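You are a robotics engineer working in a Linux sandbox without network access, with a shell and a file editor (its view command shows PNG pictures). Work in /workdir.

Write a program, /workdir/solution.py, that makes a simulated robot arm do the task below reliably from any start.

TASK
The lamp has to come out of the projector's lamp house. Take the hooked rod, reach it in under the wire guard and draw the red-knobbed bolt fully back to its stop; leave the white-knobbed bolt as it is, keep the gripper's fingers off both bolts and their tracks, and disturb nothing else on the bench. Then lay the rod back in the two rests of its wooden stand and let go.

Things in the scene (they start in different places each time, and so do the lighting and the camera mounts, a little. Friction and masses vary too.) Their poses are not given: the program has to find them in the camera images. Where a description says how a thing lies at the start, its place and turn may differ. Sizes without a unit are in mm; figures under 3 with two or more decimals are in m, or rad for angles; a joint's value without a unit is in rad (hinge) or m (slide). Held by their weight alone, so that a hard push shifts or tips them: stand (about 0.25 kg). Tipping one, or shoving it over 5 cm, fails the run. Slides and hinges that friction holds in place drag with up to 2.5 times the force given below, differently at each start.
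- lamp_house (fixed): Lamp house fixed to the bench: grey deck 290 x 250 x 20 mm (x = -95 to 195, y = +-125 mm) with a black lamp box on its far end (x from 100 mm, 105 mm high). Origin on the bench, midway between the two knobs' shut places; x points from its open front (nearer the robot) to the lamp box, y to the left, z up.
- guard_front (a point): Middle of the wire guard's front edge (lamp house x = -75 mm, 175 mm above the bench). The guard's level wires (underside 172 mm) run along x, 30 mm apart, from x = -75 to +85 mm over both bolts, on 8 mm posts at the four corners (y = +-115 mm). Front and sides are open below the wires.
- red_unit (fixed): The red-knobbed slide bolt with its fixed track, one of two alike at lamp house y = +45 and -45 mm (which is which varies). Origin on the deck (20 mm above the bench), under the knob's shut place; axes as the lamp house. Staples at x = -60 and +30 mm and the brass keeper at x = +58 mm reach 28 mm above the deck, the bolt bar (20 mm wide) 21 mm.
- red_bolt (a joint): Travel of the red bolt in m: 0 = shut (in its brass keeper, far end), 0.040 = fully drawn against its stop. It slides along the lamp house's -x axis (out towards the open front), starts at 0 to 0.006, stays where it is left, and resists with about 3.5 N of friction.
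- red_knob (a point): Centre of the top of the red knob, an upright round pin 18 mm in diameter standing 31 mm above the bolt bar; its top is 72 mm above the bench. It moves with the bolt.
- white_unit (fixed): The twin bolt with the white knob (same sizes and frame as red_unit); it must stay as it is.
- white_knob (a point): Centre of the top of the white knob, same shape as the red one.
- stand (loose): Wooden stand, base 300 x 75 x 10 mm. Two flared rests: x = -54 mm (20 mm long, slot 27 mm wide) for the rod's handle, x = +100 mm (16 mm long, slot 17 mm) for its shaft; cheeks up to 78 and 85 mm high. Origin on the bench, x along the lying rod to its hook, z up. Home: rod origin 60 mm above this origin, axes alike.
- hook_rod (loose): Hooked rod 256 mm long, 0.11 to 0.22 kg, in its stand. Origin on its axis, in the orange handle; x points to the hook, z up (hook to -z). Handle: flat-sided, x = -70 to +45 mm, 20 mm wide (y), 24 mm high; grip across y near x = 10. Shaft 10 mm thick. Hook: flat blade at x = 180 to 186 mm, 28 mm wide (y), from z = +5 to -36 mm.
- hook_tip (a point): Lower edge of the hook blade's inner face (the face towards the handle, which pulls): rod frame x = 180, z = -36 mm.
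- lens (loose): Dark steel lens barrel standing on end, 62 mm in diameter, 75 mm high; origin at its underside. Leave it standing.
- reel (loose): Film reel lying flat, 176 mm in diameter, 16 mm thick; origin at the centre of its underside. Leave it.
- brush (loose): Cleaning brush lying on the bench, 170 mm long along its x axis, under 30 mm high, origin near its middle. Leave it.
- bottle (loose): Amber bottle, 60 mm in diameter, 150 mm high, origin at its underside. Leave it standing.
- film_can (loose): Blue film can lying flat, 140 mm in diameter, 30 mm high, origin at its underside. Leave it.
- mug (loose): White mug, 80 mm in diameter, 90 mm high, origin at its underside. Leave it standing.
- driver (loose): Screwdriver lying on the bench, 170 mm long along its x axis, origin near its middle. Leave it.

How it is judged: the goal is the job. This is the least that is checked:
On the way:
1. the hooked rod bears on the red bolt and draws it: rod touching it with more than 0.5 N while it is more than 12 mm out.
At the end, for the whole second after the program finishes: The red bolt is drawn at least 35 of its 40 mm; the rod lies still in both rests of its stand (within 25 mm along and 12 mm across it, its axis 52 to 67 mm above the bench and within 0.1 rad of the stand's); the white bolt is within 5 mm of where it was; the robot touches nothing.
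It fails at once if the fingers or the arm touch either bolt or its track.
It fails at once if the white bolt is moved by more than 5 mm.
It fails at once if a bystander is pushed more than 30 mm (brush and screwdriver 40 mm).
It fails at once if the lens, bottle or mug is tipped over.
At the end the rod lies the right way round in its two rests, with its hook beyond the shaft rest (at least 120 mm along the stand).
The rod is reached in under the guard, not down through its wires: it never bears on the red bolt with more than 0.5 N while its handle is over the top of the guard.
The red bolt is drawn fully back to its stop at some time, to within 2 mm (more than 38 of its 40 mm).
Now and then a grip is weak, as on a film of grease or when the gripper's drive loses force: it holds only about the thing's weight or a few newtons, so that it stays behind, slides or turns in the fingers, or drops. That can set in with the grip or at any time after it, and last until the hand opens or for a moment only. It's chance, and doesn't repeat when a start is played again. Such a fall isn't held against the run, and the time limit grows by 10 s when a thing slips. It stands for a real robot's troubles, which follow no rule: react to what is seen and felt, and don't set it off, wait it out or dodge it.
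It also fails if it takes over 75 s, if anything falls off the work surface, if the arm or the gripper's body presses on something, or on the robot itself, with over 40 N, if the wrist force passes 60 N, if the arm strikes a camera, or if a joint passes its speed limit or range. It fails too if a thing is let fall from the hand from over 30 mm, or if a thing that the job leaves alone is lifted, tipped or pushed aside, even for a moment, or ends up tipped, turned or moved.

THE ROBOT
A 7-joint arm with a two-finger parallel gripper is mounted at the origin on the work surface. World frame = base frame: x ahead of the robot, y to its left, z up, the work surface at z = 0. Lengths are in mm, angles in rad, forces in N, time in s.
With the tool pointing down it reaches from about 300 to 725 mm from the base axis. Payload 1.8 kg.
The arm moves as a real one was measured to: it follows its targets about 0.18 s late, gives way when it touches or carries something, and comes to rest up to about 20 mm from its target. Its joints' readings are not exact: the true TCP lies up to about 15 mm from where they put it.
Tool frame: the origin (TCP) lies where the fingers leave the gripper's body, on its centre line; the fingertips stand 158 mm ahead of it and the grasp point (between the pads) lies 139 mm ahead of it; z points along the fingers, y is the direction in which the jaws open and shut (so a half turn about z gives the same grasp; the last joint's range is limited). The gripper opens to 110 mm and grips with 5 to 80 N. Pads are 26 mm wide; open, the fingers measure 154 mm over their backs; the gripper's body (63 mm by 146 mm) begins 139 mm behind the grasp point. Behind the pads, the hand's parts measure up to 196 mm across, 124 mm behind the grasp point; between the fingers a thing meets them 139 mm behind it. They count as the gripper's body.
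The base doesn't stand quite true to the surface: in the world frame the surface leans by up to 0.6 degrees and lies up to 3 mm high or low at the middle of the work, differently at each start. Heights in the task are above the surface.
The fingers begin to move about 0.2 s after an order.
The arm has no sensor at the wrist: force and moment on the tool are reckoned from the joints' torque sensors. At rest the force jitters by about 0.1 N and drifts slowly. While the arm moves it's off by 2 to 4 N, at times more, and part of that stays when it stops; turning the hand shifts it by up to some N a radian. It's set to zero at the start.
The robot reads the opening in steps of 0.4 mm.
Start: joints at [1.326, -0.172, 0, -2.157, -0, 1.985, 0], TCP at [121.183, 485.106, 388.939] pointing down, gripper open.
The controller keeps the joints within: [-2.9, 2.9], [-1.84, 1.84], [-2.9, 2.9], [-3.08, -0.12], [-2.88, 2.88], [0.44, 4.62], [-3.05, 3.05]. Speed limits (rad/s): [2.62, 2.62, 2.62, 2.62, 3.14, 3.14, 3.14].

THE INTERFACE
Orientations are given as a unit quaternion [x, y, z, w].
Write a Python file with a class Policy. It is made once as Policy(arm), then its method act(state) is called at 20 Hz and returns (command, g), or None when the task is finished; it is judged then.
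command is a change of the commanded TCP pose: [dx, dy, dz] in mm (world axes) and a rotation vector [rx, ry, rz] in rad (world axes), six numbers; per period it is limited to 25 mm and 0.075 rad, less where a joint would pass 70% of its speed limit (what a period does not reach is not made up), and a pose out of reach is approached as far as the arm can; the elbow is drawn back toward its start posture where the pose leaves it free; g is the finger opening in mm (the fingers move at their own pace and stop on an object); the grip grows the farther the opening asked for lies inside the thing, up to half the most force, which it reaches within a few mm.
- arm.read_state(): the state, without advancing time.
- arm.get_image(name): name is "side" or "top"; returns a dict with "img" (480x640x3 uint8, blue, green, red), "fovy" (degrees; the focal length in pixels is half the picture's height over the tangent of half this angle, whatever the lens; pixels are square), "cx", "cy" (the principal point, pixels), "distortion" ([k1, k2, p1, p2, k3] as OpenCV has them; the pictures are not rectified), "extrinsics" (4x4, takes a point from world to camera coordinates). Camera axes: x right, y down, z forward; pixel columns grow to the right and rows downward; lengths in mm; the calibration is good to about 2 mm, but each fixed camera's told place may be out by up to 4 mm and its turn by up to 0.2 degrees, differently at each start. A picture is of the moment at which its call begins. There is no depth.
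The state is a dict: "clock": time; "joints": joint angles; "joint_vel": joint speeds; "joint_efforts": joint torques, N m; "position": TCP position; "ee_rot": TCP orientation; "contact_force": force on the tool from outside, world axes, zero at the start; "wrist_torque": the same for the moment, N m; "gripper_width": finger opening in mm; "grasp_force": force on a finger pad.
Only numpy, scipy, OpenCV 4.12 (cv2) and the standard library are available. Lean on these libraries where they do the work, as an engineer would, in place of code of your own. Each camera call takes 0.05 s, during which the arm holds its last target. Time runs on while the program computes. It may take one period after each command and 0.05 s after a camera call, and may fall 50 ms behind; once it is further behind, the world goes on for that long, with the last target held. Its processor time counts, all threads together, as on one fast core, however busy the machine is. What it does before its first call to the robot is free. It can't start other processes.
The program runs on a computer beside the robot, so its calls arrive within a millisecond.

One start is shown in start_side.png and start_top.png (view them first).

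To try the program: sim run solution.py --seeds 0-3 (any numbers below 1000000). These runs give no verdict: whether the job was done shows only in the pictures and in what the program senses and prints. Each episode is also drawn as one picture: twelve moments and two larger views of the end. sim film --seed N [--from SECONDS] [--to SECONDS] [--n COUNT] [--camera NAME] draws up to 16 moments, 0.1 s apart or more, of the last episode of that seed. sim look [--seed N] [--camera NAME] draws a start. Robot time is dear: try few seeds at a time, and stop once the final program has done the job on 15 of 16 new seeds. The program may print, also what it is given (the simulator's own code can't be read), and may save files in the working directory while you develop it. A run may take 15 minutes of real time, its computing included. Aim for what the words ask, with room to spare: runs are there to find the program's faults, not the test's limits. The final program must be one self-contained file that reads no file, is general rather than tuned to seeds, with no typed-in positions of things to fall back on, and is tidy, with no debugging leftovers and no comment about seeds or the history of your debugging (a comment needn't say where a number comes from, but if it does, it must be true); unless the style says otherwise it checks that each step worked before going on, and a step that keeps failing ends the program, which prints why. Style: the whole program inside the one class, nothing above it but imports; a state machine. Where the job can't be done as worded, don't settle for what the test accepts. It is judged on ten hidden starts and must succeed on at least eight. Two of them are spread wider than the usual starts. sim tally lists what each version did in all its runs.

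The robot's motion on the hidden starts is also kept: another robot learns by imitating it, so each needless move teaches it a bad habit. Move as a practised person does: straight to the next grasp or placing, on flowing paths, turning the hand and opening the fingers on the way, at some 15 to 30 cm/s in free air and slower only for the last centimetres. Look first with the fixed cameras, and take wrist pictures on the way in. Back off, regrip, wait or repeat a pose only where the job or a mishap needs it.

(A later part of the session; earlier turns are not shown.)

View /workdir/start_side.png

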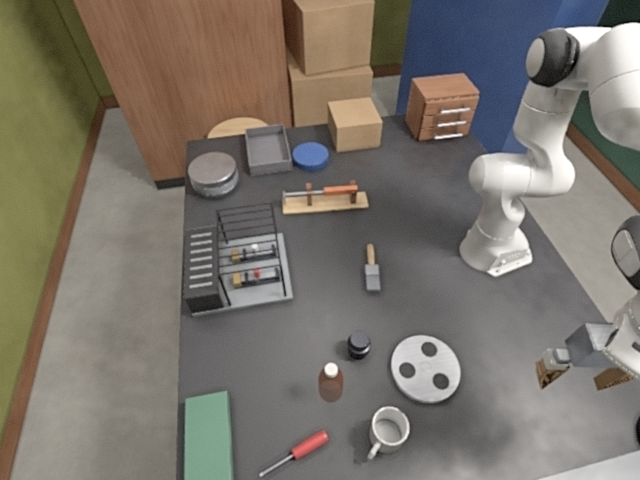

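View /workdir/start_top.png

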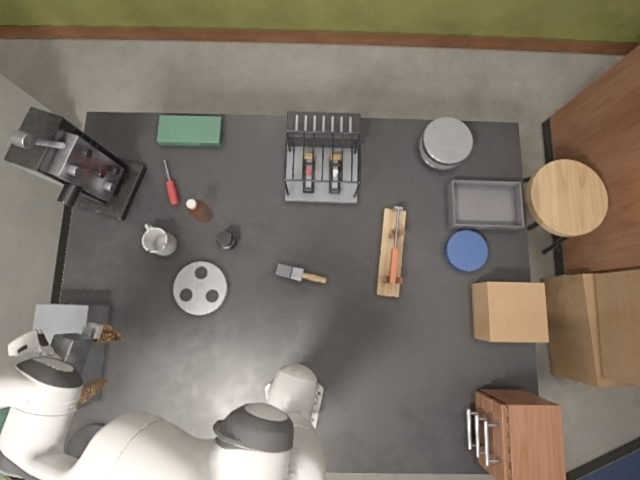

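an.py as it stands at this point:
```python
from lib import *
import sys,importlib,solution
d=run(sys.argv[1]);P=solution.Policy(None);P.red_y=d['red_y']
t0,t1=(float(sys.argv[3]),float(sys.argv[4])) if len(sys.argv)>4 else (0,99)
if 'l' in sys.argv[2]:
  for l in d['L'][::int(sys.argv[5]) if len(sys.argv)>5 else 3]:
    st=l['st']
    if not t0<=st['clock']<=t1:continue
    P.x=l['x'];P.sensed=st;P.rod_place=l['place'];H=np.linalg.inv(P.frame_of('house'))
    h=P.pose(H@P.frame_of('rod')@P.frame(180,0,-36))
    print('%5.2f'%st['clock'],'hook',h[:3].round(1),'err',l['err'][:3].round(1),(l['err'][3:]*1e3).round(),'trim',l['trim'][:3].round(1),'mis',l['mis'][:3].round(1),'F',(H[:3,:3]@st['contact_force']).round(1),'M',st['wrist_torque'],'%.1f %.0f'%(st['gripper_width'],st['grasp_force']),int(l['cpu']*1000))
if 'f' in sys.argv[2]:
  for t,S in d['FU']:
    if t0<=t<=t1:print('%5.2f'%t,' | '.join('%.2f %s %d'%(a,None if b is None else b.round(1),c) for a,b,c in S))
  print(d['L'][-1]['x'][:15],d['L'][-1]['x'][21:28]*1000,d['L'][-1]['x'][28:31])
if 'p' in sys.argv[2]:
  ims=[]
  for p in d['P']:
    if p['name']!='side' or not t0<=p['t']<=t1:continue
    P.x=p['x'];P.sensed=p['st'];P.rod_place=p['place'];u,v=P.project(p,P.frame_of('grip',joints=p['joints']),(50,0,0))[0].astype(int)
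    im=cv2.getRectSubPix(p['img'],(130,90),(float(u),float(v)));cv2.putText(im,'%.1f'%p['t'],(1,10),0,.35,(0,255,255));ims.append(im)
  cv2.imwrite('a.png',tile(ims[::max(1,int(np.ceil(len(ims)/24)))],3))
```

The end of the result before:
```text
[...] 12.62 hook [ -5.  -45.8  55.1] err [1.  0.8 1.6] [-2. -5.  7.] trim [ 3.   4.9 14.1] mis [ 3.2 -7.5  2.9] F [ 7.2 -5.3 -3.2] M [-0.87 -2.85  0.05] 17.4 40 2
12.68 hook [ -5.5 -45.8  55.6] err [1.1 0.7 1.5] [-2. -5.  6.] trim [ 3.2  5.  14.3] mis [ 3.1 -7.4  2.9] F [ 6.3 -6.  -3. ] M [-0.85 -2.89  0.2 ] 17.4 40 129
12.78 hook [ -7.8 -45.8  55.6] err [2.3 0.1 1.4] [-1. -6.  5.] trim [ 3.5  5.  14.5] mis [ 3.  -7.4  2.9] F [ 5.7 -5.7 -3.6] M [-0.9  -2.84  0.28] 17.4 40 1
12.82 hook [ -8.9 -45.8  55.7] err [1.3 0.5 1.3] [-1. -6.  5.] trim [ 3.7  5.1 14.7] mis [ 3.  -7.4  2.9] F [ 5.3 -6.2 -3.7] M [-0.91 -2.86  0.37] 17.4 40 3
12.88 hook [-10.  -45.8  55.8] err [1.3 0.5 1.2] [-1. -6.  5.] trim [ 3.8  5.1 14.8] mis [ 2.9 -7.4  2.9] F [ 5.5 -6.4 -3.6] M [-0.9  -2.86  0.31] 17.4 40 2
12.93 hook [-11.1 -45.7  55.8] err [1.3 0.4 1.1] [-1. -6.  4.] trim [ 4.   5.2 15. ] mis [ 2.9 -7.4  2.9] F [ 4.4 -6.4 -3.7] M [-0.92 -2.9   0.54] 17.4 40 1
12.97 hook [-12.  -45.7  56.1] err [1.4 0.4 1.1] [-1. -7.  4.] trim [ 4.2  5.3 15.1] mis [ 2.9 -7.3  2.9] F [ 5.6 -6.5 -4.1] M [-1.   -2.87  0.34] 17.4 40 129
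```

```bash
cd /workdir && python3 an.py 23 l 13 17 1 | cut -c1-200; python3 an.py 22 l 9 16 2 | cut -c1-200
```

```text
13.07 hook [-15.1 -45.7  55.8] err [ 3.1 -0.3  1.2] [-0. -8.  4.] trim [ 4.6  5.2 15.3] mis [ 2.8 -7.3  2.9] F [ 4.7 -6.5 -3.7] M [-0.95 -2.88  0.43] 17.4 40 3
13.12 hook [-16.6 -45.7  55.7] err [1.6 0.2 1.2] [-0. -8.  4.] trim [ 4.8  5.2 15.4] mis [ 2.8 -7.2  2.9] F [ 4.1 -5.8 -3.1] M [-0.84 -2.94  0.56] 17.4 40 5
13.18 hook [-17.9 -45.7  55.7] err [1.5 0.2 1.2] [-0. -9.  4.] trim [ 5.   5.3 15.6] mis [ 2.8 -7.2  2.8] F [ 4.3 -5.8 -2.2] M [-0.72 -2.98  0.52] 17.4 40 4
13.22 hook [-19.3 -45.7  55.7] err [1.4 0.2 1.1] [-0. -9.  4.] trim [ 5.1  5.3 15.7] mis [ 2.7 -7.2  2.8] F [ 5.6 -6.6 -1.9] M [-0.67 -3.04  0.34] 17.4 40 3
13.28 hook [-20.5 -45.8  56.4] err [1.6 0.1 1.1] [-0. -9.  4.] trim [ 5.4  5.3 15.9] mis [ 2.7 -7.1  2.8] F [ 6.4 -6.8 -2.6] M [-0.78 -2.97  0.19] 17.4 40 113
13.38 hook [-24.4 -45.8  56.1] err [ 3.8 -0.7  1.2] [  0. -11.   4.] trim [ 5.8  5.2 16. ] mis [ 2.7 -7.1  2.8] F [ 4.2 -8.5 -2.1] M [-0.7  -3.05  0.5 ] 17.4 40 1
13.43 hook [-26.2 -45.8  56.1] err [1.9 0.  1.1] [  0. -11.   4.] trim [ 6.1  5.2 16.2] mis [ 2.6 -7.   2.8] F [ 4.9 -9.4 -2.6] M [-0.71 -2.99  0.37] 17.4 40 1
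13.47 hook [-27.9 -45.8  56.2] err [1.8 0.1 1. ] [ -0. -11.   4.] trim [ 6.3  5.2 16.3] mis [ 2.6 -7.   2.8] F [ 4.9 -9.2 -3.3] M [-0.83 -2.95  0.38] 17.4 40 4
13.53 hook [-29.5 -45.7  56.2] err [1.7 0.1 0.9] [ -0. -11.   4.] trim [ 6.5  5.2 16.4] mis [ 2.6 -7.   2.7] F [ 5.  -8.8 -3.4] M [-0.87 -3.    0.44] 17.4 40 4
13.57 hook [-30.9 -45.8  57. ] err [2.  0.  0.9] [ -0. -12.   4.] trim [ 6.8  5.3 16.5] mis [ 2.6 -6.9  2.7] F [ 5.1 -7.6 -3.6] M [-0.94 -2.99  0.45] 17.4 40 116
13.68 hook [-35.6 -45.8  56.7] err [ 4.5 -0.9  1. ] [ -0. -13.   4.] trim [ 7.4  5.1 16.7] mis [ 2.6 -6.8  2.7] F [ 5.1 -8.1 -3.4] M [-0.84 -3.11  0.4 ] 17.4 40 5
13.72 hook [-35.6 -45.6  57.7] err [0.3 0.3 0.7] [ 1. -8.  3.] trim [ 7.4  5.2 16.7] mis [ 2.6 -6.8  2.7] F [ 8.9 -8.4 -5.6] M [-1.49 -3.93  0.31] 17.4 40 6
13.78 hook [-35.3 -45.7  58.9] err [0.  0.4 0.1] [ 1. -4.  2.] trim [ 7.4  5.2 16.7] mis [ 2.6 -6.7  2.7] F [ 9.8 -7.9 -5.6] M [-1.37 -3.99  0.2 ] 17.4 40 6
13.82 hook [-35.3 -45.8  59.7] err [ 0.3  0.5 -0.4] [ 2. -2.  1.] trim [ 7.5  5.3 16.7] mis [ 2.6 -6.7  2.7] F [ 9.6 -8.1 -4.9] M [-1.21 -3.97  0.25] 17.4 40 3
13.88 hook [-35.  -46.1  60.9] err [ 0.6  0.5 -0.6] [2. 0. 0.] trim [ 7.5  5.3 16.6] mis [ 2.6 -6.6  2.7] F [11.5 -9.  -5.5] M [-1.5  -4.52  0.17] 17.4 40 112
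13.97 hook [-34.8 -46.1  62.2] err [ 0.3  0.5 -0.9] [ 3.  7. -2.] trim [ 7.6  5.4 16.5] mis [ 2.6 -6.5  2.7] F [12.4 -9.8 -6.4] M [-1.64 -4.83  0.16] 17.4 40 1
14.03 hook [-35.5 -46.1  62.4] err [ 0.9  0.4 -0.9] [ 3.  8. -2.] trim [ 7.7  5.5 16.4] mis [ 2.6 -6.5  2.7] F [ 3.9 -9.4  1.4] M [-0.33 -1.7   0.26] 17.4 40 5
14.07 hook [-42.6 -46.5  59. ] err [ 7.2 -1.5  0.3] [ 4. -6. -1.] trim [ 8.6  5.3 16.4] mis [ 2.6 -6.5  2.7] F [-2.1 -7.2  0.8] M [-0.11 -0.74  0.42] 17.4 40 1
14.12 hook [-50.3 -46.4  55.4] err [13.9 -3.8  2.1] [  2. -18.   2.] trim [10.4  4.8 16.7] mis [ 2.6 -6.4  2.6] F [-4.1 -7.3 -0.6] M [-0.17 -0.45  0.42] 17.4 40 5
14.18 hook [-54.4 -45.7  53.9] err [17.4 -5.5  3.1] [  0. -21.   3.] trim [12.7  4.  17.1] mis [ 2.6 -6.4  2.6] F [-4.7 -6.4 -1.6] M [-0.24 -0.38  0.4 ] 17.4 40 3
14.22 hook [-55.2 -44.8  54.8] err [18.  -6.5  2.5] [ -1. -19.   3.] trim [15.1  3.2 17.4] mis [ 2.6 -6.3  2.6] F [-5.6 -7.2 -1.2] M [-0.22 -0.16  0.44] 17.4 40 0
14.28 hook [-52.1 -43.7  57.8] err [15.2 -6.6  0.8] [ -1. -10.  -0.] trim [17.   2.3 17.5] mis [ 2.6 -6.3  2.6] F [-5.  -7.2 -2.2] M [-0.14 -0.03  0.43] 17.4 40 5
14.32 hook [-45.5 -42.4  62.4] err [ 9.2 -6.  -1.3] [ 1.  6. -7.] trim [18.2  1.6 17.4] mis [ 2.6 -6.3  2.6] F [-5.5 -7.3 -1.9] M [ 0.12 -0.16  0.64] 17.4 40 4
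14.38 hook [-36.8 -41.3  67.7] err [ 1.4 -4.7 -3.7] [  5.  25. -15.] trim [18.4  1.  16.9] mis [ 2.6 -6.3  2.6] F [-4.  -7.1 -2. ] M [ 0.12 -0.51  0.65] 17.4 40 7
14.43 hook [-29.7 -41.3  72.6] err [-4.9 -2.9 -6.5] [  9.  38. -21.] trim [17.8  0.6 16. ] mis [ 2.6 -6.2  2.7] F [-2.4 -7.7 -1.9] M [-0.01 -0.51  0.41] 17.4 40 5
14.47 hook [-24.5 -42.   77.2] err [-9.3 -1.4 -9.3] [ 14.  44. -25.] trim [16.6  0.4 14.8] mis [ 2.6 -6.2  2.7] F [-2.9 -7.  -1.1] M [ 0.04 -0.21  0.37] 17.4 40 125
14.57 hook [-17.  -42.5  81.2] err [-15.5   1.  -12.7] [ 18.  48. -29.] trim [14.5  0.5 13.2] mis [ 2.6 -6.3  2.7] F [-3.1 -7.8 -1.2] M [ 0.01 -0.24  0.44] 17.4 40 2
14.62 hook [-14.9 -42.6  81.3] err [-16.3   1.5 -12.7] [ 18.  48. -28.] trim [12.4  0.7 11.5] mis [ 2.6 -6.3  2.7] F [-3.3 -6.3 -1. ] M [ 0.06 -0.4   0.5 ] 17.4 40 4
14.68 hook [-14.1 -42.8  80.2] err [-15.2   1.6 -11.9] [ 16.  46. -26.] trim [10.4  0.9 10. ] mis [ 2.6 -6.4  2.7] F [-2.6 -6.7 -1.5] M [ 0.01 -0.31  0.38] 17.4 40 3
14.72 hook [-14.3 -43.   78.4] err [-13.2   1.5 -10.6] [ 13.  42. -22.] trim [8.7 1.1 8.6] mis [ 2.6 -6.5  2.7] F [-3.  -7.2 -3.4] M [-0.27 -0.24  0.5 ] 17.4 40 5
14.78 hook [-14.7 -43.2  77.1] err [-11.2   1.5  -9. ] [ 11.  37. -19.] trim [7.3 1.3 7.4] mis [ 2.6 -6.6  2.6] F [-2.3 -7.9 -3.2] M [-0.21 -0.32  0.39] 17.4 40 116
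14.88 hook [-17.6 -44.2  75.2] err [-7.7  1.2 -5.2] [ 10.  24. -14.] trim [6.3 1.5 6.7] mis [ 2.6 -6.7  2.6] F [-1.6 -7.4 -2.9] M [-0.08 -0.3   0.19] 17.4 40 2
14.93 hook [-19.  -44.4  75.6] err [-6.7  1.  -3. ] [ 10.  19. -12.] trim [5.4 1.6 6.4] mis [ 2.5 -6.9  2.5] F [-1.  -7.2 -3.4] M [-0.19 -0.25  0.03] 17.4 40 3
14.97 hook [-20.4 -44.5  76.5] err [-5.6  0.7 -0.6] [  9.  12. -10.] trim [4.7 1.7 6.3] mis [ 2.5 -7.   2.5] F [-1.7 -8.1 -3.9] M [-0.16 -0.26  0.14] 17.4 40 5
15.03 hook [-21.4 -44.5  78.6] err [-4.9  0.5  1.5] [ 9.  6. -8.] trim [4.  1.8 6.5] mis [ 2.5 -7.   2.5] F [-1.5 -7.6 -4.3] M [-0.25 -0.23  0.12] 17.4 40 3
15.07 hook [-20.7 -44.6  86.8] err [-4.6  0.3  2.9] [ 8.  2. -7.] trim [3.4 1.8 6.9] mis [ 2.6 -7.1  2.4] F [-1.6 -8.1 -3.2] M [-0.16 -0.31  0.17] 17.4 40 130
15.18 hook [-20.5 -44.1  94.7] err [-4.9  0.3  2.9] [ 6. -0. -6.] trim [2.8 1.8 7.2] mis [ 2.6 -7.1  2.4] F [-2.7 -6.7 -2. ] M [-0.08 -0.39  0.38] 17.4 40 25
15.28 hook [-20.  -43.7 101.6] err [-5.3  0.4  0.8] [ 4.  2. -6.] trim [2.1 1.9 7.3] mis [ 2.6 -7.2  2.4] F [-2.1 -6.5 -0.9] M [ 0.05 -0.45  0.29] 17.4 40 0
15.32 hook [-20.1 -43.8 103.8] err [-5.1  0.4 -0.5] [ 3.  3. -6.] trim [1.5 1.9 7.3] mis [ 2.6 -7.2  2.3] F [-2.9 -6.  -0.3] M [ 0.11 -0.52  0.45] 17.4 40 4
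15.38 hook [-20.3 -43.9 105.4] err [-4.8  0.5 -1.6] [ 3.  3. -6.] trim [0.8 2.  7.1] mis [ 2.6 -7.3  2.3] F [-3.6 -7.  -0.6] M [ 0.09 -0.51  0.53] 17.4 40 127
15.47 hook [-21.7 -44.  106.7] err [-3.6  0.3 -3. ] [ 2.  2. -5.] trim [0.4 2.  6.7] mis [ 2.6 -7.3  2.3] F [-3.  -6.6 -0.7] M [ 0.09 -0.49  0.43] 17.4 40 2
15.53 hook [-22.9 -43.7 106.7] err [-3.6  0.2 -3.2] [ 1.  2. -5.] trim [-0.1  2.1  6.3] mis [ 2.6 -7.3  2.3] F [-2.5 -6.4 -0.4] M [ 0.11 -0.65  0.49] 17.4 40 5
15.57 hook [-25.4 -43.4 106.1] err [-3.6  0.1 -2.8] [-1.  1. -4.] trim [-0.6  2.1  5.9] mis [ 2.6 -7.3  2.3] F [-2.7 -7.4 -1.4] M [-0.07 -0.66  0.59] 17.4 40 6
15.62 hook [-29.9 -43.3 105. ] err [-3.2 -0.  -1.9] [-3.  0. -2.] trim [-1.   2.1  5.7] mis [ 2.7 -7.3  2.3] F [-3.1 -7.4 -1. ] M [ 0.03 -0.73  0.66] 17.4 40 6
15.68 hook [-36.  -43.6 105.5] err [-2.6 -0.1 -0.9] [-4. -1.  0.] trim [-1.3  2.1  5.5] mis [ 2.7 -7.3  2.3] F [-3.1 -7.3 -2.5] M [-0.16 -0.64  0.63] 17.4 40 114
15.78 hook [-53.3 -43.8 103.1] err [-1.3 -0.5  0.6] [-5. -3.  6.] trim [-1.5  2.   5.6] mis [ 2.8 -7.2  2.2] F [-1.7 -9.2 -4.1] M [-0.18 -0.28  0.1 ] 17.4 40 10
15.82 hook [-62.  -43.8 102.8] err [-1.6 -0.4  0.7] [-6. -2.  9.] trim [-1.7  1.9  5.7] mis [ 2.8 -7.1  2.2] F [-3.7 -7.8 -2.6] M [-0.1  -0.56  0.61] 17.4 40 3
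15.88 hook [-71.4 -43.7 102.7] err [-1.4 -0.6  0.4] [-5. -2.  9.] trim [-1.9  1.9  5.8] mis [ 2.9 -6.9  2.2] F [-1.4 -8.2 -2.7] M [-0.09 -0.49  0.14] 17.4 40 2
15.93 hook [-81.3 -43.6 102.8] err [-0.8 -0.9 -0.1] [-5. -3. 10.] trim [-2.   1.8  5.7] mis [ 2.9 -6.8  2.2] F [-3.4 -8.5 -2.2] M [ 0.02 -0.46  0.38] 17.4 40 0
15.97 hook [-90.2 -43.7 104.1] err [-0.2 -0.9 -0.8] [-6. -3.  9.] trim [-2.   1.6  5.6] mis [ 3.1 -6.8  2.1] F [-2.6 -6.5 -3. ] M [-0.05 -0.31  0.18] 17.4 40 130
16.07 hook [-104.1  -45.9  105.7] err [ 1.1  0.5 -2.2] [-11.   2.   9.] trim [-1.9  1.7  5.4] mis [ 3.1 -6.6  2.1] F [-2.8 -6.  -2.5] M [-0.06 -0.27  0.18] 17.4 40 4
16.12 hook [-108.4  -48.7  106.6] err [ 1.1  0.4 -2.8] [-9.  5.  8.] trim [-1.7  1.8  5. ] mis [ 3.2 -6.5  2.1] F [-3.6 -6.1 -1.8] M [ 0.11 -0.32  0.34] 17.4 40 2
16.18 hook [-111.6  -52.4  107.3] err [ 1.  -0.6 -3.1] [-6.  8.  6.] trim [-1.6  1.7  4.6] mis [ 3.2 -6.5  2.1] F [-1.7 -5.7 -1.6] M [ 0.31 -0.49  0.03] 17.4 40 1
16.23 hook [-113.9  -58.   107.5] err [ 1.3 -1.4 -3.1] [-4.  9.  5.] trim [-1.4  1.5  4.2] mis [ 3.2 -6.4  2.1] F [-2.6 -3.6 -1.1] M [ 0.33 -0.49  0.21] 17.4 40 6
16.27 hook [-115.1  -65.8  108.2] err [ 1.7 -1.6 -2.9] [-3.  9.  5.] trim [-1.2  1.3  3.8] mis [ 3.2 -6.3  2. ] F [-2.5 -5.4 -2.7] M [ 0.06 -0.38  0.18] 17.4 40 137
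16.38 hook [-116.5  -85.8  107.3] err [ 1.3 -0.2 -1.9] [-0.  8.  3.] trim [-1.   1.3  3.6] mis [ 3.2 -6.3  2. ] F [-2.6 -8.2 -2.2] M [-0.15 -0.42  0.37] 17.4 40 4
16.43 hook [-117.   -95.7  106.8] err [ 0.6 -0.1 -1.6] [ 4.  7. -1.] trim [-1.   1.2  3.4] mis [ 3.  -6.3  2. ] F [-2.3 -5.9 -1.8] M [ 0.09 -0.47  0.29] 17.4 40 7
16.48 hook [-117.3 -105.9  106.4] err [-0.1  0.7 -1.2] [ 3.  6. -2.] trim [-1.   1.3  3.2] mis [ 2.9 -6.3  2. ] F [-2.9 -6.2 -2.6] M [-0.07 -0.48  0.46] 17.4 40 4
16.52 hook [-118.1 -116.7  105.9] err [-0.1  2.2 -0.9] [ 3.  4. -2.] trim [-1.   1.6  3.1] mis [ 2.8 -6.3  1.9] F [-2.2 -8.1 -2.9] M [-0.17 -0.41  0.34] 17.4 40 4
16.57 hook [-119.  -127.4  105.6] err [ 0.1  3.3 -0.7] [ 3.  2. -2.] trim [-1.  2.  3.] mis [ 2.6 -6.3  1.9] F [-2.9 -8.1 -3.3] M [-0.28 -0.33  0.43] 17.4 40 126
16.68 hook [-120.1 -145.9  105.3] err [-0.8  3.4 -0.5] [ 4.  0. -5.] trim [-1.1  2.5  3. ] mis [ 2.4 -6.3  1.9] F [-2.7 -9.1 -3.4] M [-0.49 -0.24  0.41] 17.4 40 3
16.73 hook [-120.1 -152.6  105.4] err [-1.3  1.7 -0.6] [ 6.  0. -7.] trim [-1.2  2.7  2.9] mis [ 2.2 -6.4  1.9] F [-3.5 -7.2 -2.4] M [-0.09 -0.2   0.35] 17.4 40 3
16.77 hook [-119.  -158.1  105.6] err [-1.4  0.1 -0.9] [ 5. -1. -7.] trim [-1.4  2.7  2.8] mis [ 2.1 -6.4  1.8] F [-1.9 -8.3 -1. ] M [ 0.05 -0.53  0.33] 17.4 40 9
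16.82 hook [-116.7 -163.   105.6] err [-0.4 -1.2 -1.2] [ 3. -2. -7.] trim [-1.5  2.6  2.6] mis [ 1.9 -6.4  1.8] F [-3.9 -7.7 -3.2] M [-0.22 -0.08  0.39] 17.4 40 3
16.88 hook [-112.8 -167.3  105.8] err [ 0.9 -2.3 -1.6] [ 2. -3. -6.] trim [-1.4  2.3  2.4] mis [ 1.8 -6.5  1.8] F [-4.1 -7.5 -2.6] M [-0.09 -0.14  0.43] 17.4 40 130
16.98 hook [ -98.8 -174.6  106.5] err [ 3.1 -3.6 -2.4] [ 0. -2. -5.] trim [-1.   1.8  2.1] mis [ 1.7 -6.5  1.8] F [-3.3 -6.8 -1. ] M [ 0.02 -0.45  0.54] 17.4 40 3
 9.00 hook [-109.6   41.8   98.9] err [-1.1 -2.4  1.3] [-1.  0.  1.] trim [0.2 2.  4.3] mis [ 7.6 -6.2  2.2] F [-0.9  1.1 -1.8] M [ 0.18 -0.12  0.01] 17.8 40 2
 9.10 hook [-103.7   49.3   98.5] err [-1.3 -4.9  1.2] [-1.  0. -1.] trim [-0.1  0.8  4.7] mis [ 7.9 -6.   2.2] F [-0.6  0.1 -1. ] M [0.41 0.09 0.1 ] 17.8 40 48
 9.25 hook [-86.   50.1  99. ] err [-1.1 -5.1  0.1] [ 1.  3. -3.] trim [-0.4 -0.6  4.7] mis [ 8.1 -6.   2.2] F [ 0.9 -0.3 -1. ] M [ 0.17  0.17 -0.09] 17.8 40 4
 9.35 hook [-70.5  47.6  99. ] err [-1.4 -2.9 -0.5] [ 3.  5. -3.] trim [-0.7 -1.5  4.6] mis [ 8.2 -6.1  2.2] F [ 0.1 -0.2 -0.2] M [ 0.14  0.11 -0.03] 17.8 40 2
 9.50 hook [-46.7  43.7  97. ] err [-2.9  0.5 -0.4] [ 8.  3. -2.] trim [-1.4 -1.6  4.5] mis [ 8.3 -6.4  2.3] F [ 0.8 -0.6  0.3] M [ 0.14 -0.09  0.04] 17.8 40 3
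 9.60 hook [-33.6  42.2  94.4] err [-1.3  1.6  0.4] [10. -3. -2.] trim [-1.9 -1.3  4.6] mis [ 8.4 -6.7  2.3] F [-0.2 -2.6 -1.4] M [ 0.28 -0.13  0.34] 17.8 40 3
 9.70 hook [-18.8  41.8  92.9] err [-1.2  1.9  0.6] [10. -5. -0.] trim [-2.2 -0.8  4.7] mis [ 8.4 -6.9  2.3] F [ 0.8  0.1 -1.4] M [-0.02 -0.15 -0.09] 17.8 40 55
 9.85 hook [ 2.7 41.9 91.4] err [-0.9  1.7  1. ] [11. -3. -1.] trim [-2.5 -0.4  4.9] mis [ 8.3 -7.2  2.3] F [ 1.6 -0.9 -2.2] M [ 0.04 -0.33  0.07] 17.8 40 2
 9.95 hook [12.6 41.2 89.9] err [-0.1  2.1  2. ] [12. -2. -1.] trim [-2.5  0.2  5.4] mis [ 8.3 -7.4  2.3] F [ 2.6 -0.2 -1.5] M [ 0.05 -0.18 -0.13] 17.8 40 3
10.10 hook [18.1 40.1 87.7] err [0.6 3.  3.4] [12. -1.  1.] trim [-2.4  0.9  6.2] mis [ 8.3 -7.6  2.3] F [ 2.  -0.3 -0.4] M [ 0.13 -0.03 -0.11] 17.8 40 5
10.20 hook [17.7 40.6 86.7] err [1.1 2.7 1.9] [10. -3.  3.] trim [-2.2  1.6  6.8] mis [ 8.2 -7.7  2.4] F [ 1.7 -0.7 -0.3] M [ 0.15 -0.04 -0.07] 17.8 40 2
10.30 hook [16.9 42.3 84.9] err [ 1.6  1.4 -1.5] [ 7. -4.  4.] trim [-1.8  2.1  6.7] mis [ 8.3 -7.8  2.4] F [ 2.5 -0.6 -1.4] M [ 0.04  0.07 -0.18] 17.8 40 122
10.45 hook [17.5 44.9 78.3] err [ 1.2 -0.6 -4.7] [ 3. -3.  4.] trim [-1.5  2.   5.5] mis [ 8.3 -7.8  2.4] F [ 2.  -1.9 -0.8] M [0.33 0.1  0.07] 17.8 40 4
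10.55 hook [18.1 45.6 71.3] err [ 0.6 -1.1 -4.4] [ 2. -1.  3.] trim [-1.3  1.7  4.3] mis [ 8.3 -7.8  2.4] F [ 2.3 -2.  -0.7] M [0.36 0.1  0.07] 17.8 40 6
10.70 hook [18.1 44.7 59.2] err [ 0.6 -0.5 -0.4] [ 3. -2.  3.] trim [-1.1  1.5  3.8] mis [ 8.3 -7.8  2.5] F [ 1.9 -0.8 -0.5] M [ 0.26  0.23 -0.09] 17.8 40 4
10.80 hook [17.9 43.9 53.8] err [0.  0.2 2.3] [ 4. -4.  3.] trim [-1.1  1.5  4.3] mis [ 8.4 -7.7  2.4] F [ 0.7 -1.   0.4] M [0.39 0.24 0.04] 17.8 40 5
10.90 hook [16.6 43.3 51.2] err [1.  0.7 4. ] [ 4. -7.  4.] trim [-1.   1.7  5.2] mis [ 8.4 -7.7  2.4] F [ 1.  -2.1  0.5] M [0.33 0.14 0.11] 17.8 40 120
11.05 hook [11.9 44.3 47. ] err [1.4 0.  7.1] [  1. -14.   7.] trim [-0.4  1.7  6.9] mis [ 8.4 -7.6  2.4] F [-0.2 -0.7  0.3] M [0.33 0.05 0.11] 17.8 40 3
11.15 hook [ 9.9 45.2 45.4] err [ 0.8 -0.6  8.2] [ -1. -17.   8.] trim [-0.2  1.6  9. ] mis [ 8.4 -7.6  2.3] F [ 0.7 -0.9 -0.5] M [ 0.29 -0.05  0.11] 17.8 40 2
11.30 hook [ 8.  45.  46.2] err [ 0.9 -0.2  7.5] [ -2. -17.  10.] trim [ 0.1  1.5 11.1] mis [ 8.5 -7.6  2.3] F [ 4.2  0.1 -1.4] M [ 0.14 -0.91 -0.14] 17.8 40 3
11.40 hook [ 8.  44.1 49.3] err [0.3 0.6 5. ] [ -1. -13.  11.] trim [ 0.1  1.6 12.5] mis [ 8.6 -7.5  2.3] F [ 4.8  0.4 -2.8] M [-0.03 -1.35 -0.18] 17.8 40 2
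11.50 hook [ 7.7 43.  52.8] err [0.3 1.5 2.1] [-0. -8. 11.] trim [ 0.2  1.9 13.3] mis [ 8.6 -7.5  2.3] F [ 5.9 -1.1 -1.7] M [ 0.27 -1.47  0.01] 17.8 40 87
11.65 hook [ 7.5 41.8 57.1] err [ 0.3  2.6 -1.1] [ 0. -1. 12.] trim [ 0.3  2.5 13.1] mis [ 8.7 -7.6  2.4] F [ 6.2 -0.3 -1.9] M [ 0.12 -1.76 -0.09] 17.8 40 2
11.75 hook [ 7.3 41.4 58.1] err [ 0.3  2.9 -1.7] [ 1.  1. 12.] trim [ 0.3  3.3 12.6] mis [ 8.8 -7.6  2.4] F [ 7.1 -0.5 -2.4] M [ 0.1  -2.17 -0.05] 17.8 40 5
11.90 hook [ 6.9 41.5 57.2] err [ 0.5  2.6 -0.6] [ 3.  2. 10.] trim [ 0.4  4.  12.4] mis [ 8.8 -7.6  2.4] F [ 7.9 -1.2 -1.6] M [ 0.24 -2.53  0.09] 17.8 40 4
12.00 hook [ 6.5 41.5 56.4] err [0.3 2.3 0.2] [5. 2. 8.] trim [ 0.5  4.6 12.4] mis [ 8.9 -7.6  2.4] F [ 8.7 -1.8 -1.6] M [ 0.28 -2.72  0.14] 17.8 40 3
12.10 hook [ 5.8 41.7 55.8] err [0.5 2.  0.8] [ 6. -0.  7.] trim [ 0.6  5.1 12.5] mis [ 8.9 -7.6  2.4] F [ 8.7 -2.2 -1.2] M [ 0.2  -2.73  0.11] 17.8 40 129
12.25 hook [ 3.7 41.9 54.1] err [0.7 1.7 1.9] [ 7. -4.  6.] trim [ 0.9  5.6 13. ] mis [ 9.  -7.7  2.4] F [ 9.1 -1.  -1. ] M [-0.06 -2.74 -0.17] 17.8 40 4
12.35 hook [ 2.3 42.1 53.4] err [0.7 1.5 2.3] [ 7. -5.  5.] trim [ 1.1  6.  13.6] mis [ 9.  -7.7  2.4] F [ 8.7 -1.9 -1.5] M [-0.08 -2.91 -0.03] 17.8 40 3
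12.50 hook [-0.2 42.4 53.6] err [2.1 1.4 2.1] [ 6. -7.  4.] trim [ 1.4  6.4 14.1] mis [ 9.1 -7.8  2.4] F [10.4 -1.  -1.1] M [-0.26 -2.63 -0.39] 17.8 40 4
12.60 hook [-2.3 42.4 53.8] err [1.1 1.4 1.8] [ 5. -8.  4.] trim [ 1.7  6.7 14.6] mis [ 9.1 -7.8  2.4] F [10.4 -1.9 -1.2] M [-0.15 -2.62 -0.26] 17.8 40 6
12.70 hook [-4.5 42.6 53.9] err [1.4 1.4 1.7] [  5. -10.   4.] trim [ 2.1  7.1 15. ] mis [ 9.2 -7.8  2.4] F [ 8.5 -1.2 -1.5] M [-0.34 -2.96 -0.17] 17.8 40 96
12.85 hook [-9.1 42.7 53.9] err [1.5 1.4 1.3] [  4. -12.   4.] trim [ 2.7  7.5 15.4] mis [ 9.3 -7.8  2.4] F [ 8.2 -2.2 -0.9] M [-0.19 -2.92 -0.02] 17.8 40 3
12.95 hook [-12.1  42.8  54. ] err [1.5 1.4 1. ] [  3. -13.   4.] trim [ 3.   7.8 15.7] mis [ 9.3 -7.8  2.4] F [ 7.9 -1.7 -1. ] M [-0.26 -3.05 -0.04] 17.8 40 6
13.10 hook [-18.3  43.   53.8] err [4.5 1.3 0.9] [  2. -17.   4.] trim [ 3.9  8.2 15.9] mis [ 9.4 -7.8  2.4] F [ 9.9 -3.8 -1.7] M [-0.1 -2.9  0. ] 17.8 40 3
13.20 hook [-22.5  43.1  54. ] err [2.  1.3 0.5] [  1. -19.   5.] trim [ 4.4  8.5 16.1] mis [ 9.4 -7.8  2.3] F [ 9.3 -3.7 -2.5] M [-0.25 -3.01  0.03] 17.8 40 4
13.30 hook [-25.5  43.3  54.5] err [1.8 1.2 0.4] [  0. -18.   4.] trim [ 4.9  8.9 16.2] mis [ 9.5 -7.7  2.3] F [ 8.8 -2.4 -2.4] M [-0.35 -3.13 -0.04] 17.8 40 109
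13.45 hook [-31.3  44.2  54.7] err [2.1 0.7 0.9] [ -2. -13.   2.] trim [ 5.7  9.  16.4] mis [ 9.5 -7.6  2.3] F [ 9.4 -1.2 -2.1] M [-0.42 -2.86 -0.31] 17.8 40 4
13.55 hook [-32.   45.2  56.4] err [0.2 0.  0.5] [-3. -4.  0.] trim [ 5.8  9.1 16.6] mis [ 9.5 -7.5  2.3] F [12.  -2.6 -2.6] M [ 0.12 -3.43  0.03] 17.8 40 4
13.70 hook [-31.8  47.   59.2] err [ 0.5 -1.3  0. ] [-6.  9. -3.] trim [ 5.9  8.9 16.7] mis [ 9.5 -7.4  2.3] F [15.8 -2.1 -3.9] M [-0.04 -4.1  -0.21] 17.8 40 6
13.80 hook [-31.8  47.5  60.6] err [ 0.3 -1.5 -0.5] [-7. 15. -4.] trim [ 6.   8.5 16.6] mis [ 9.5 -7.3  2.4] F [15.7 -2.  -3.9] M [ 0.08 -4.4  -0.04] 17.8 40 3
13.90 hook [-31.7  47.5  61.5] err [ 0.2 -1.4 -1.1] [-7. 17. -4.] trim [ 6.   8.1 16.3] mis [ 9.5 -7.2  2.4] F [14.  -2.6 -3.4] M [ 0.33 -3.89  0.16] 17.8 40 6
14.00 hook [-31.   47.4  62.2] err [-0.5 -1.3 -1.4] [-7. 19. -5.] trim [ 6.   7.7 16. ] mis [ 9.5 -7.2  2.5] F [ 7.9 -2.5 -2.2] M [ 0.44 -1.75  0.18] 17.8 40 3
14.10 hook [-29.8  47.2  63.2] err [-1.4 -1.2 -2. ] [-6. 22. -5.] trim [ 5.7  7.4 15.5] mis [ 9.5 -7.2  2.5] F [ 3.1 -2.8 -1.7] M [0.33 0.   0.11] 17.8 40 4
14.20 hook [-27.4  46.7  64.7] err [-3.8 -0.9 -3.1] [-4. 28. -7.] trim [ 4.8  7.2 14.8] mis [ 9.5 -7.2  2.5] F [ 2.8 -1.5 -0.5] M [ 0.3   0.48 -0.1 ] 17.8 40 105
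14.35 hook [-22.9  48.   68.9] err [-7.1 -0.5 -6.3] [-12.  34. -13.] trim [ 3.   7.  13.3] mis [ 9.5 -7.2  2.5] F [ 1.  -1.2 -2. ] M [ 0.06 -0.11  0.08] 17.8 40 3
14.45 hook [-22.1  48.9  70.6] err [-4.6 -0.5 -8.4] [-17.  30. -17.] trim [ 1.6  6.9 11.2] mis [ 9.5 -7.3  2.5] F [ 1.6 -1.2 -2.5] M [ 0.02 -0.16  0.04] 17.8 40 2
14.60 hook [-22.8  48.   73.4] err [-1.1  0.3 -8.6] [-16.  19. -17.] trim [1.1 6.9 8.9] mis [ 9.5 -7.5  2.5] F [ 1.4 -0.7 -0.7] M [ 0.02  0.13 -0.12] 17.8 40 6
14.70 hook [-23.2  48.3  76.6] err [-1.   0.1 -5.1] [-16.  12. -16.] trim [0.8 6.9 7.4] mis [ 9.6 -7.6  2.4] F [ 0.6 -0.8 -2.6] M [-0.07 -0.18 -0.02] 17.8 40 1
14.80 hook [-23.1  49.3  81.4] err [-1.5 -0.8 -0.9] [-18.   5. -15.] trim [0.5 6.8 6.9] mis [ 9.7 -7.7  2.3] F [ 0.9 -1.3 -1.3] M [ 0.15 -0.07  0.09] 17.8 40 96
15.00 hook [-21.2  51.6  93. ] err [-3.6 -2.6  1.3] [-21.   1. -15.] trim [-0.4  6.2  7.2] mis [ 9.7 -7.8  2.3] F [ 0.4 -1.3 -2.1] M [ 0.03 -0.42  0.17] 17.8 40 2
15.10 hook [-21.1  51.9  95.9] err [-3.7 -2.9  0.1] [-21.   2. -15.] trim [-1.3  5.5  7.3] mis [ 9.8 -7.9  2.2] F [-0.3 -1.4 -2.2] M [ 0.02 -0.29  0.17] 17.8 40 103
15.25 hook [-22.   51.   97.7] err [-4.  -3.9 -1.3] [-10.   4. -14.] trim [-2.3  4.5  7. ] mis [ 9.8 -7.9  2.2] F [ 2.9 -1.1 -2.2] M [ 0.02 -0.44  0.01] 17.8 40 4
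15.35 hook [-30.   49.7  96.5] err [-2.6 -4.7 -0.6] [  1.  -1. -10.] trim [-3.1  3.4  6.8] mis [ 9.8 -7.9  2.2] F [ 3.7 -0.4 -1.6] M [ 0.06 -0.26 -0.17] 17.8 40 4
15.50 hook [-56.3  47.6  94.5] err [ 1.9 -4.6  0.4] [  9. -13.  -1.] trim [-3.   2.1  6.8] mis [ 9.9 -7.7  2.1] F [ 1.8 -0.1 -1.4] M [ 0.11  0.11 -0.21] 17.8 40 13
15.60 hook [-74.3  46.3  96.3] err [ 2.  -3.5 -0.8] [  9. -14.   3.] trim [-2.5  1.1  6.7] mis [ 9.9 -7.5  2.1] F [ 1.4 -1.9 -1.2] M [ 0.35 -0.11  0.15] 17.8 40 7
15.70 hook [-91.   44.9 100. ] err [ 1.9 -1.7 -2.4] [  6. -10.   6.] trim [-2.   0.6  6.2] mis [ 9.9 -7.2  2.1] F [ 1.6 -1.5 -0.3] M [0.45 0.24 0.06] 17.8 40 103
15.85 hook [-109.3   38.6  104. ] err [ 2.1  0.5 -4. ] [ 4. -1.  7.] trim [-1.5  0.7  5.2] mis [ 9.9 -6.9  2.1] F [ 0.6 -0.8 -0.1] M [0.44 0.25 0.05] 17.8 40 4
15.95 hook [-115.2   29.3  105.1] err [ 3.1 -1.5 -4. ] [5. 3. 4.] trim [-0.7  0.4  4.2] mis [ 9.8 -6.7  2.1] F [ 1.8  1.8 -1.7] M [ 0.23  0.16 -0.35] 17.8 40 3
```

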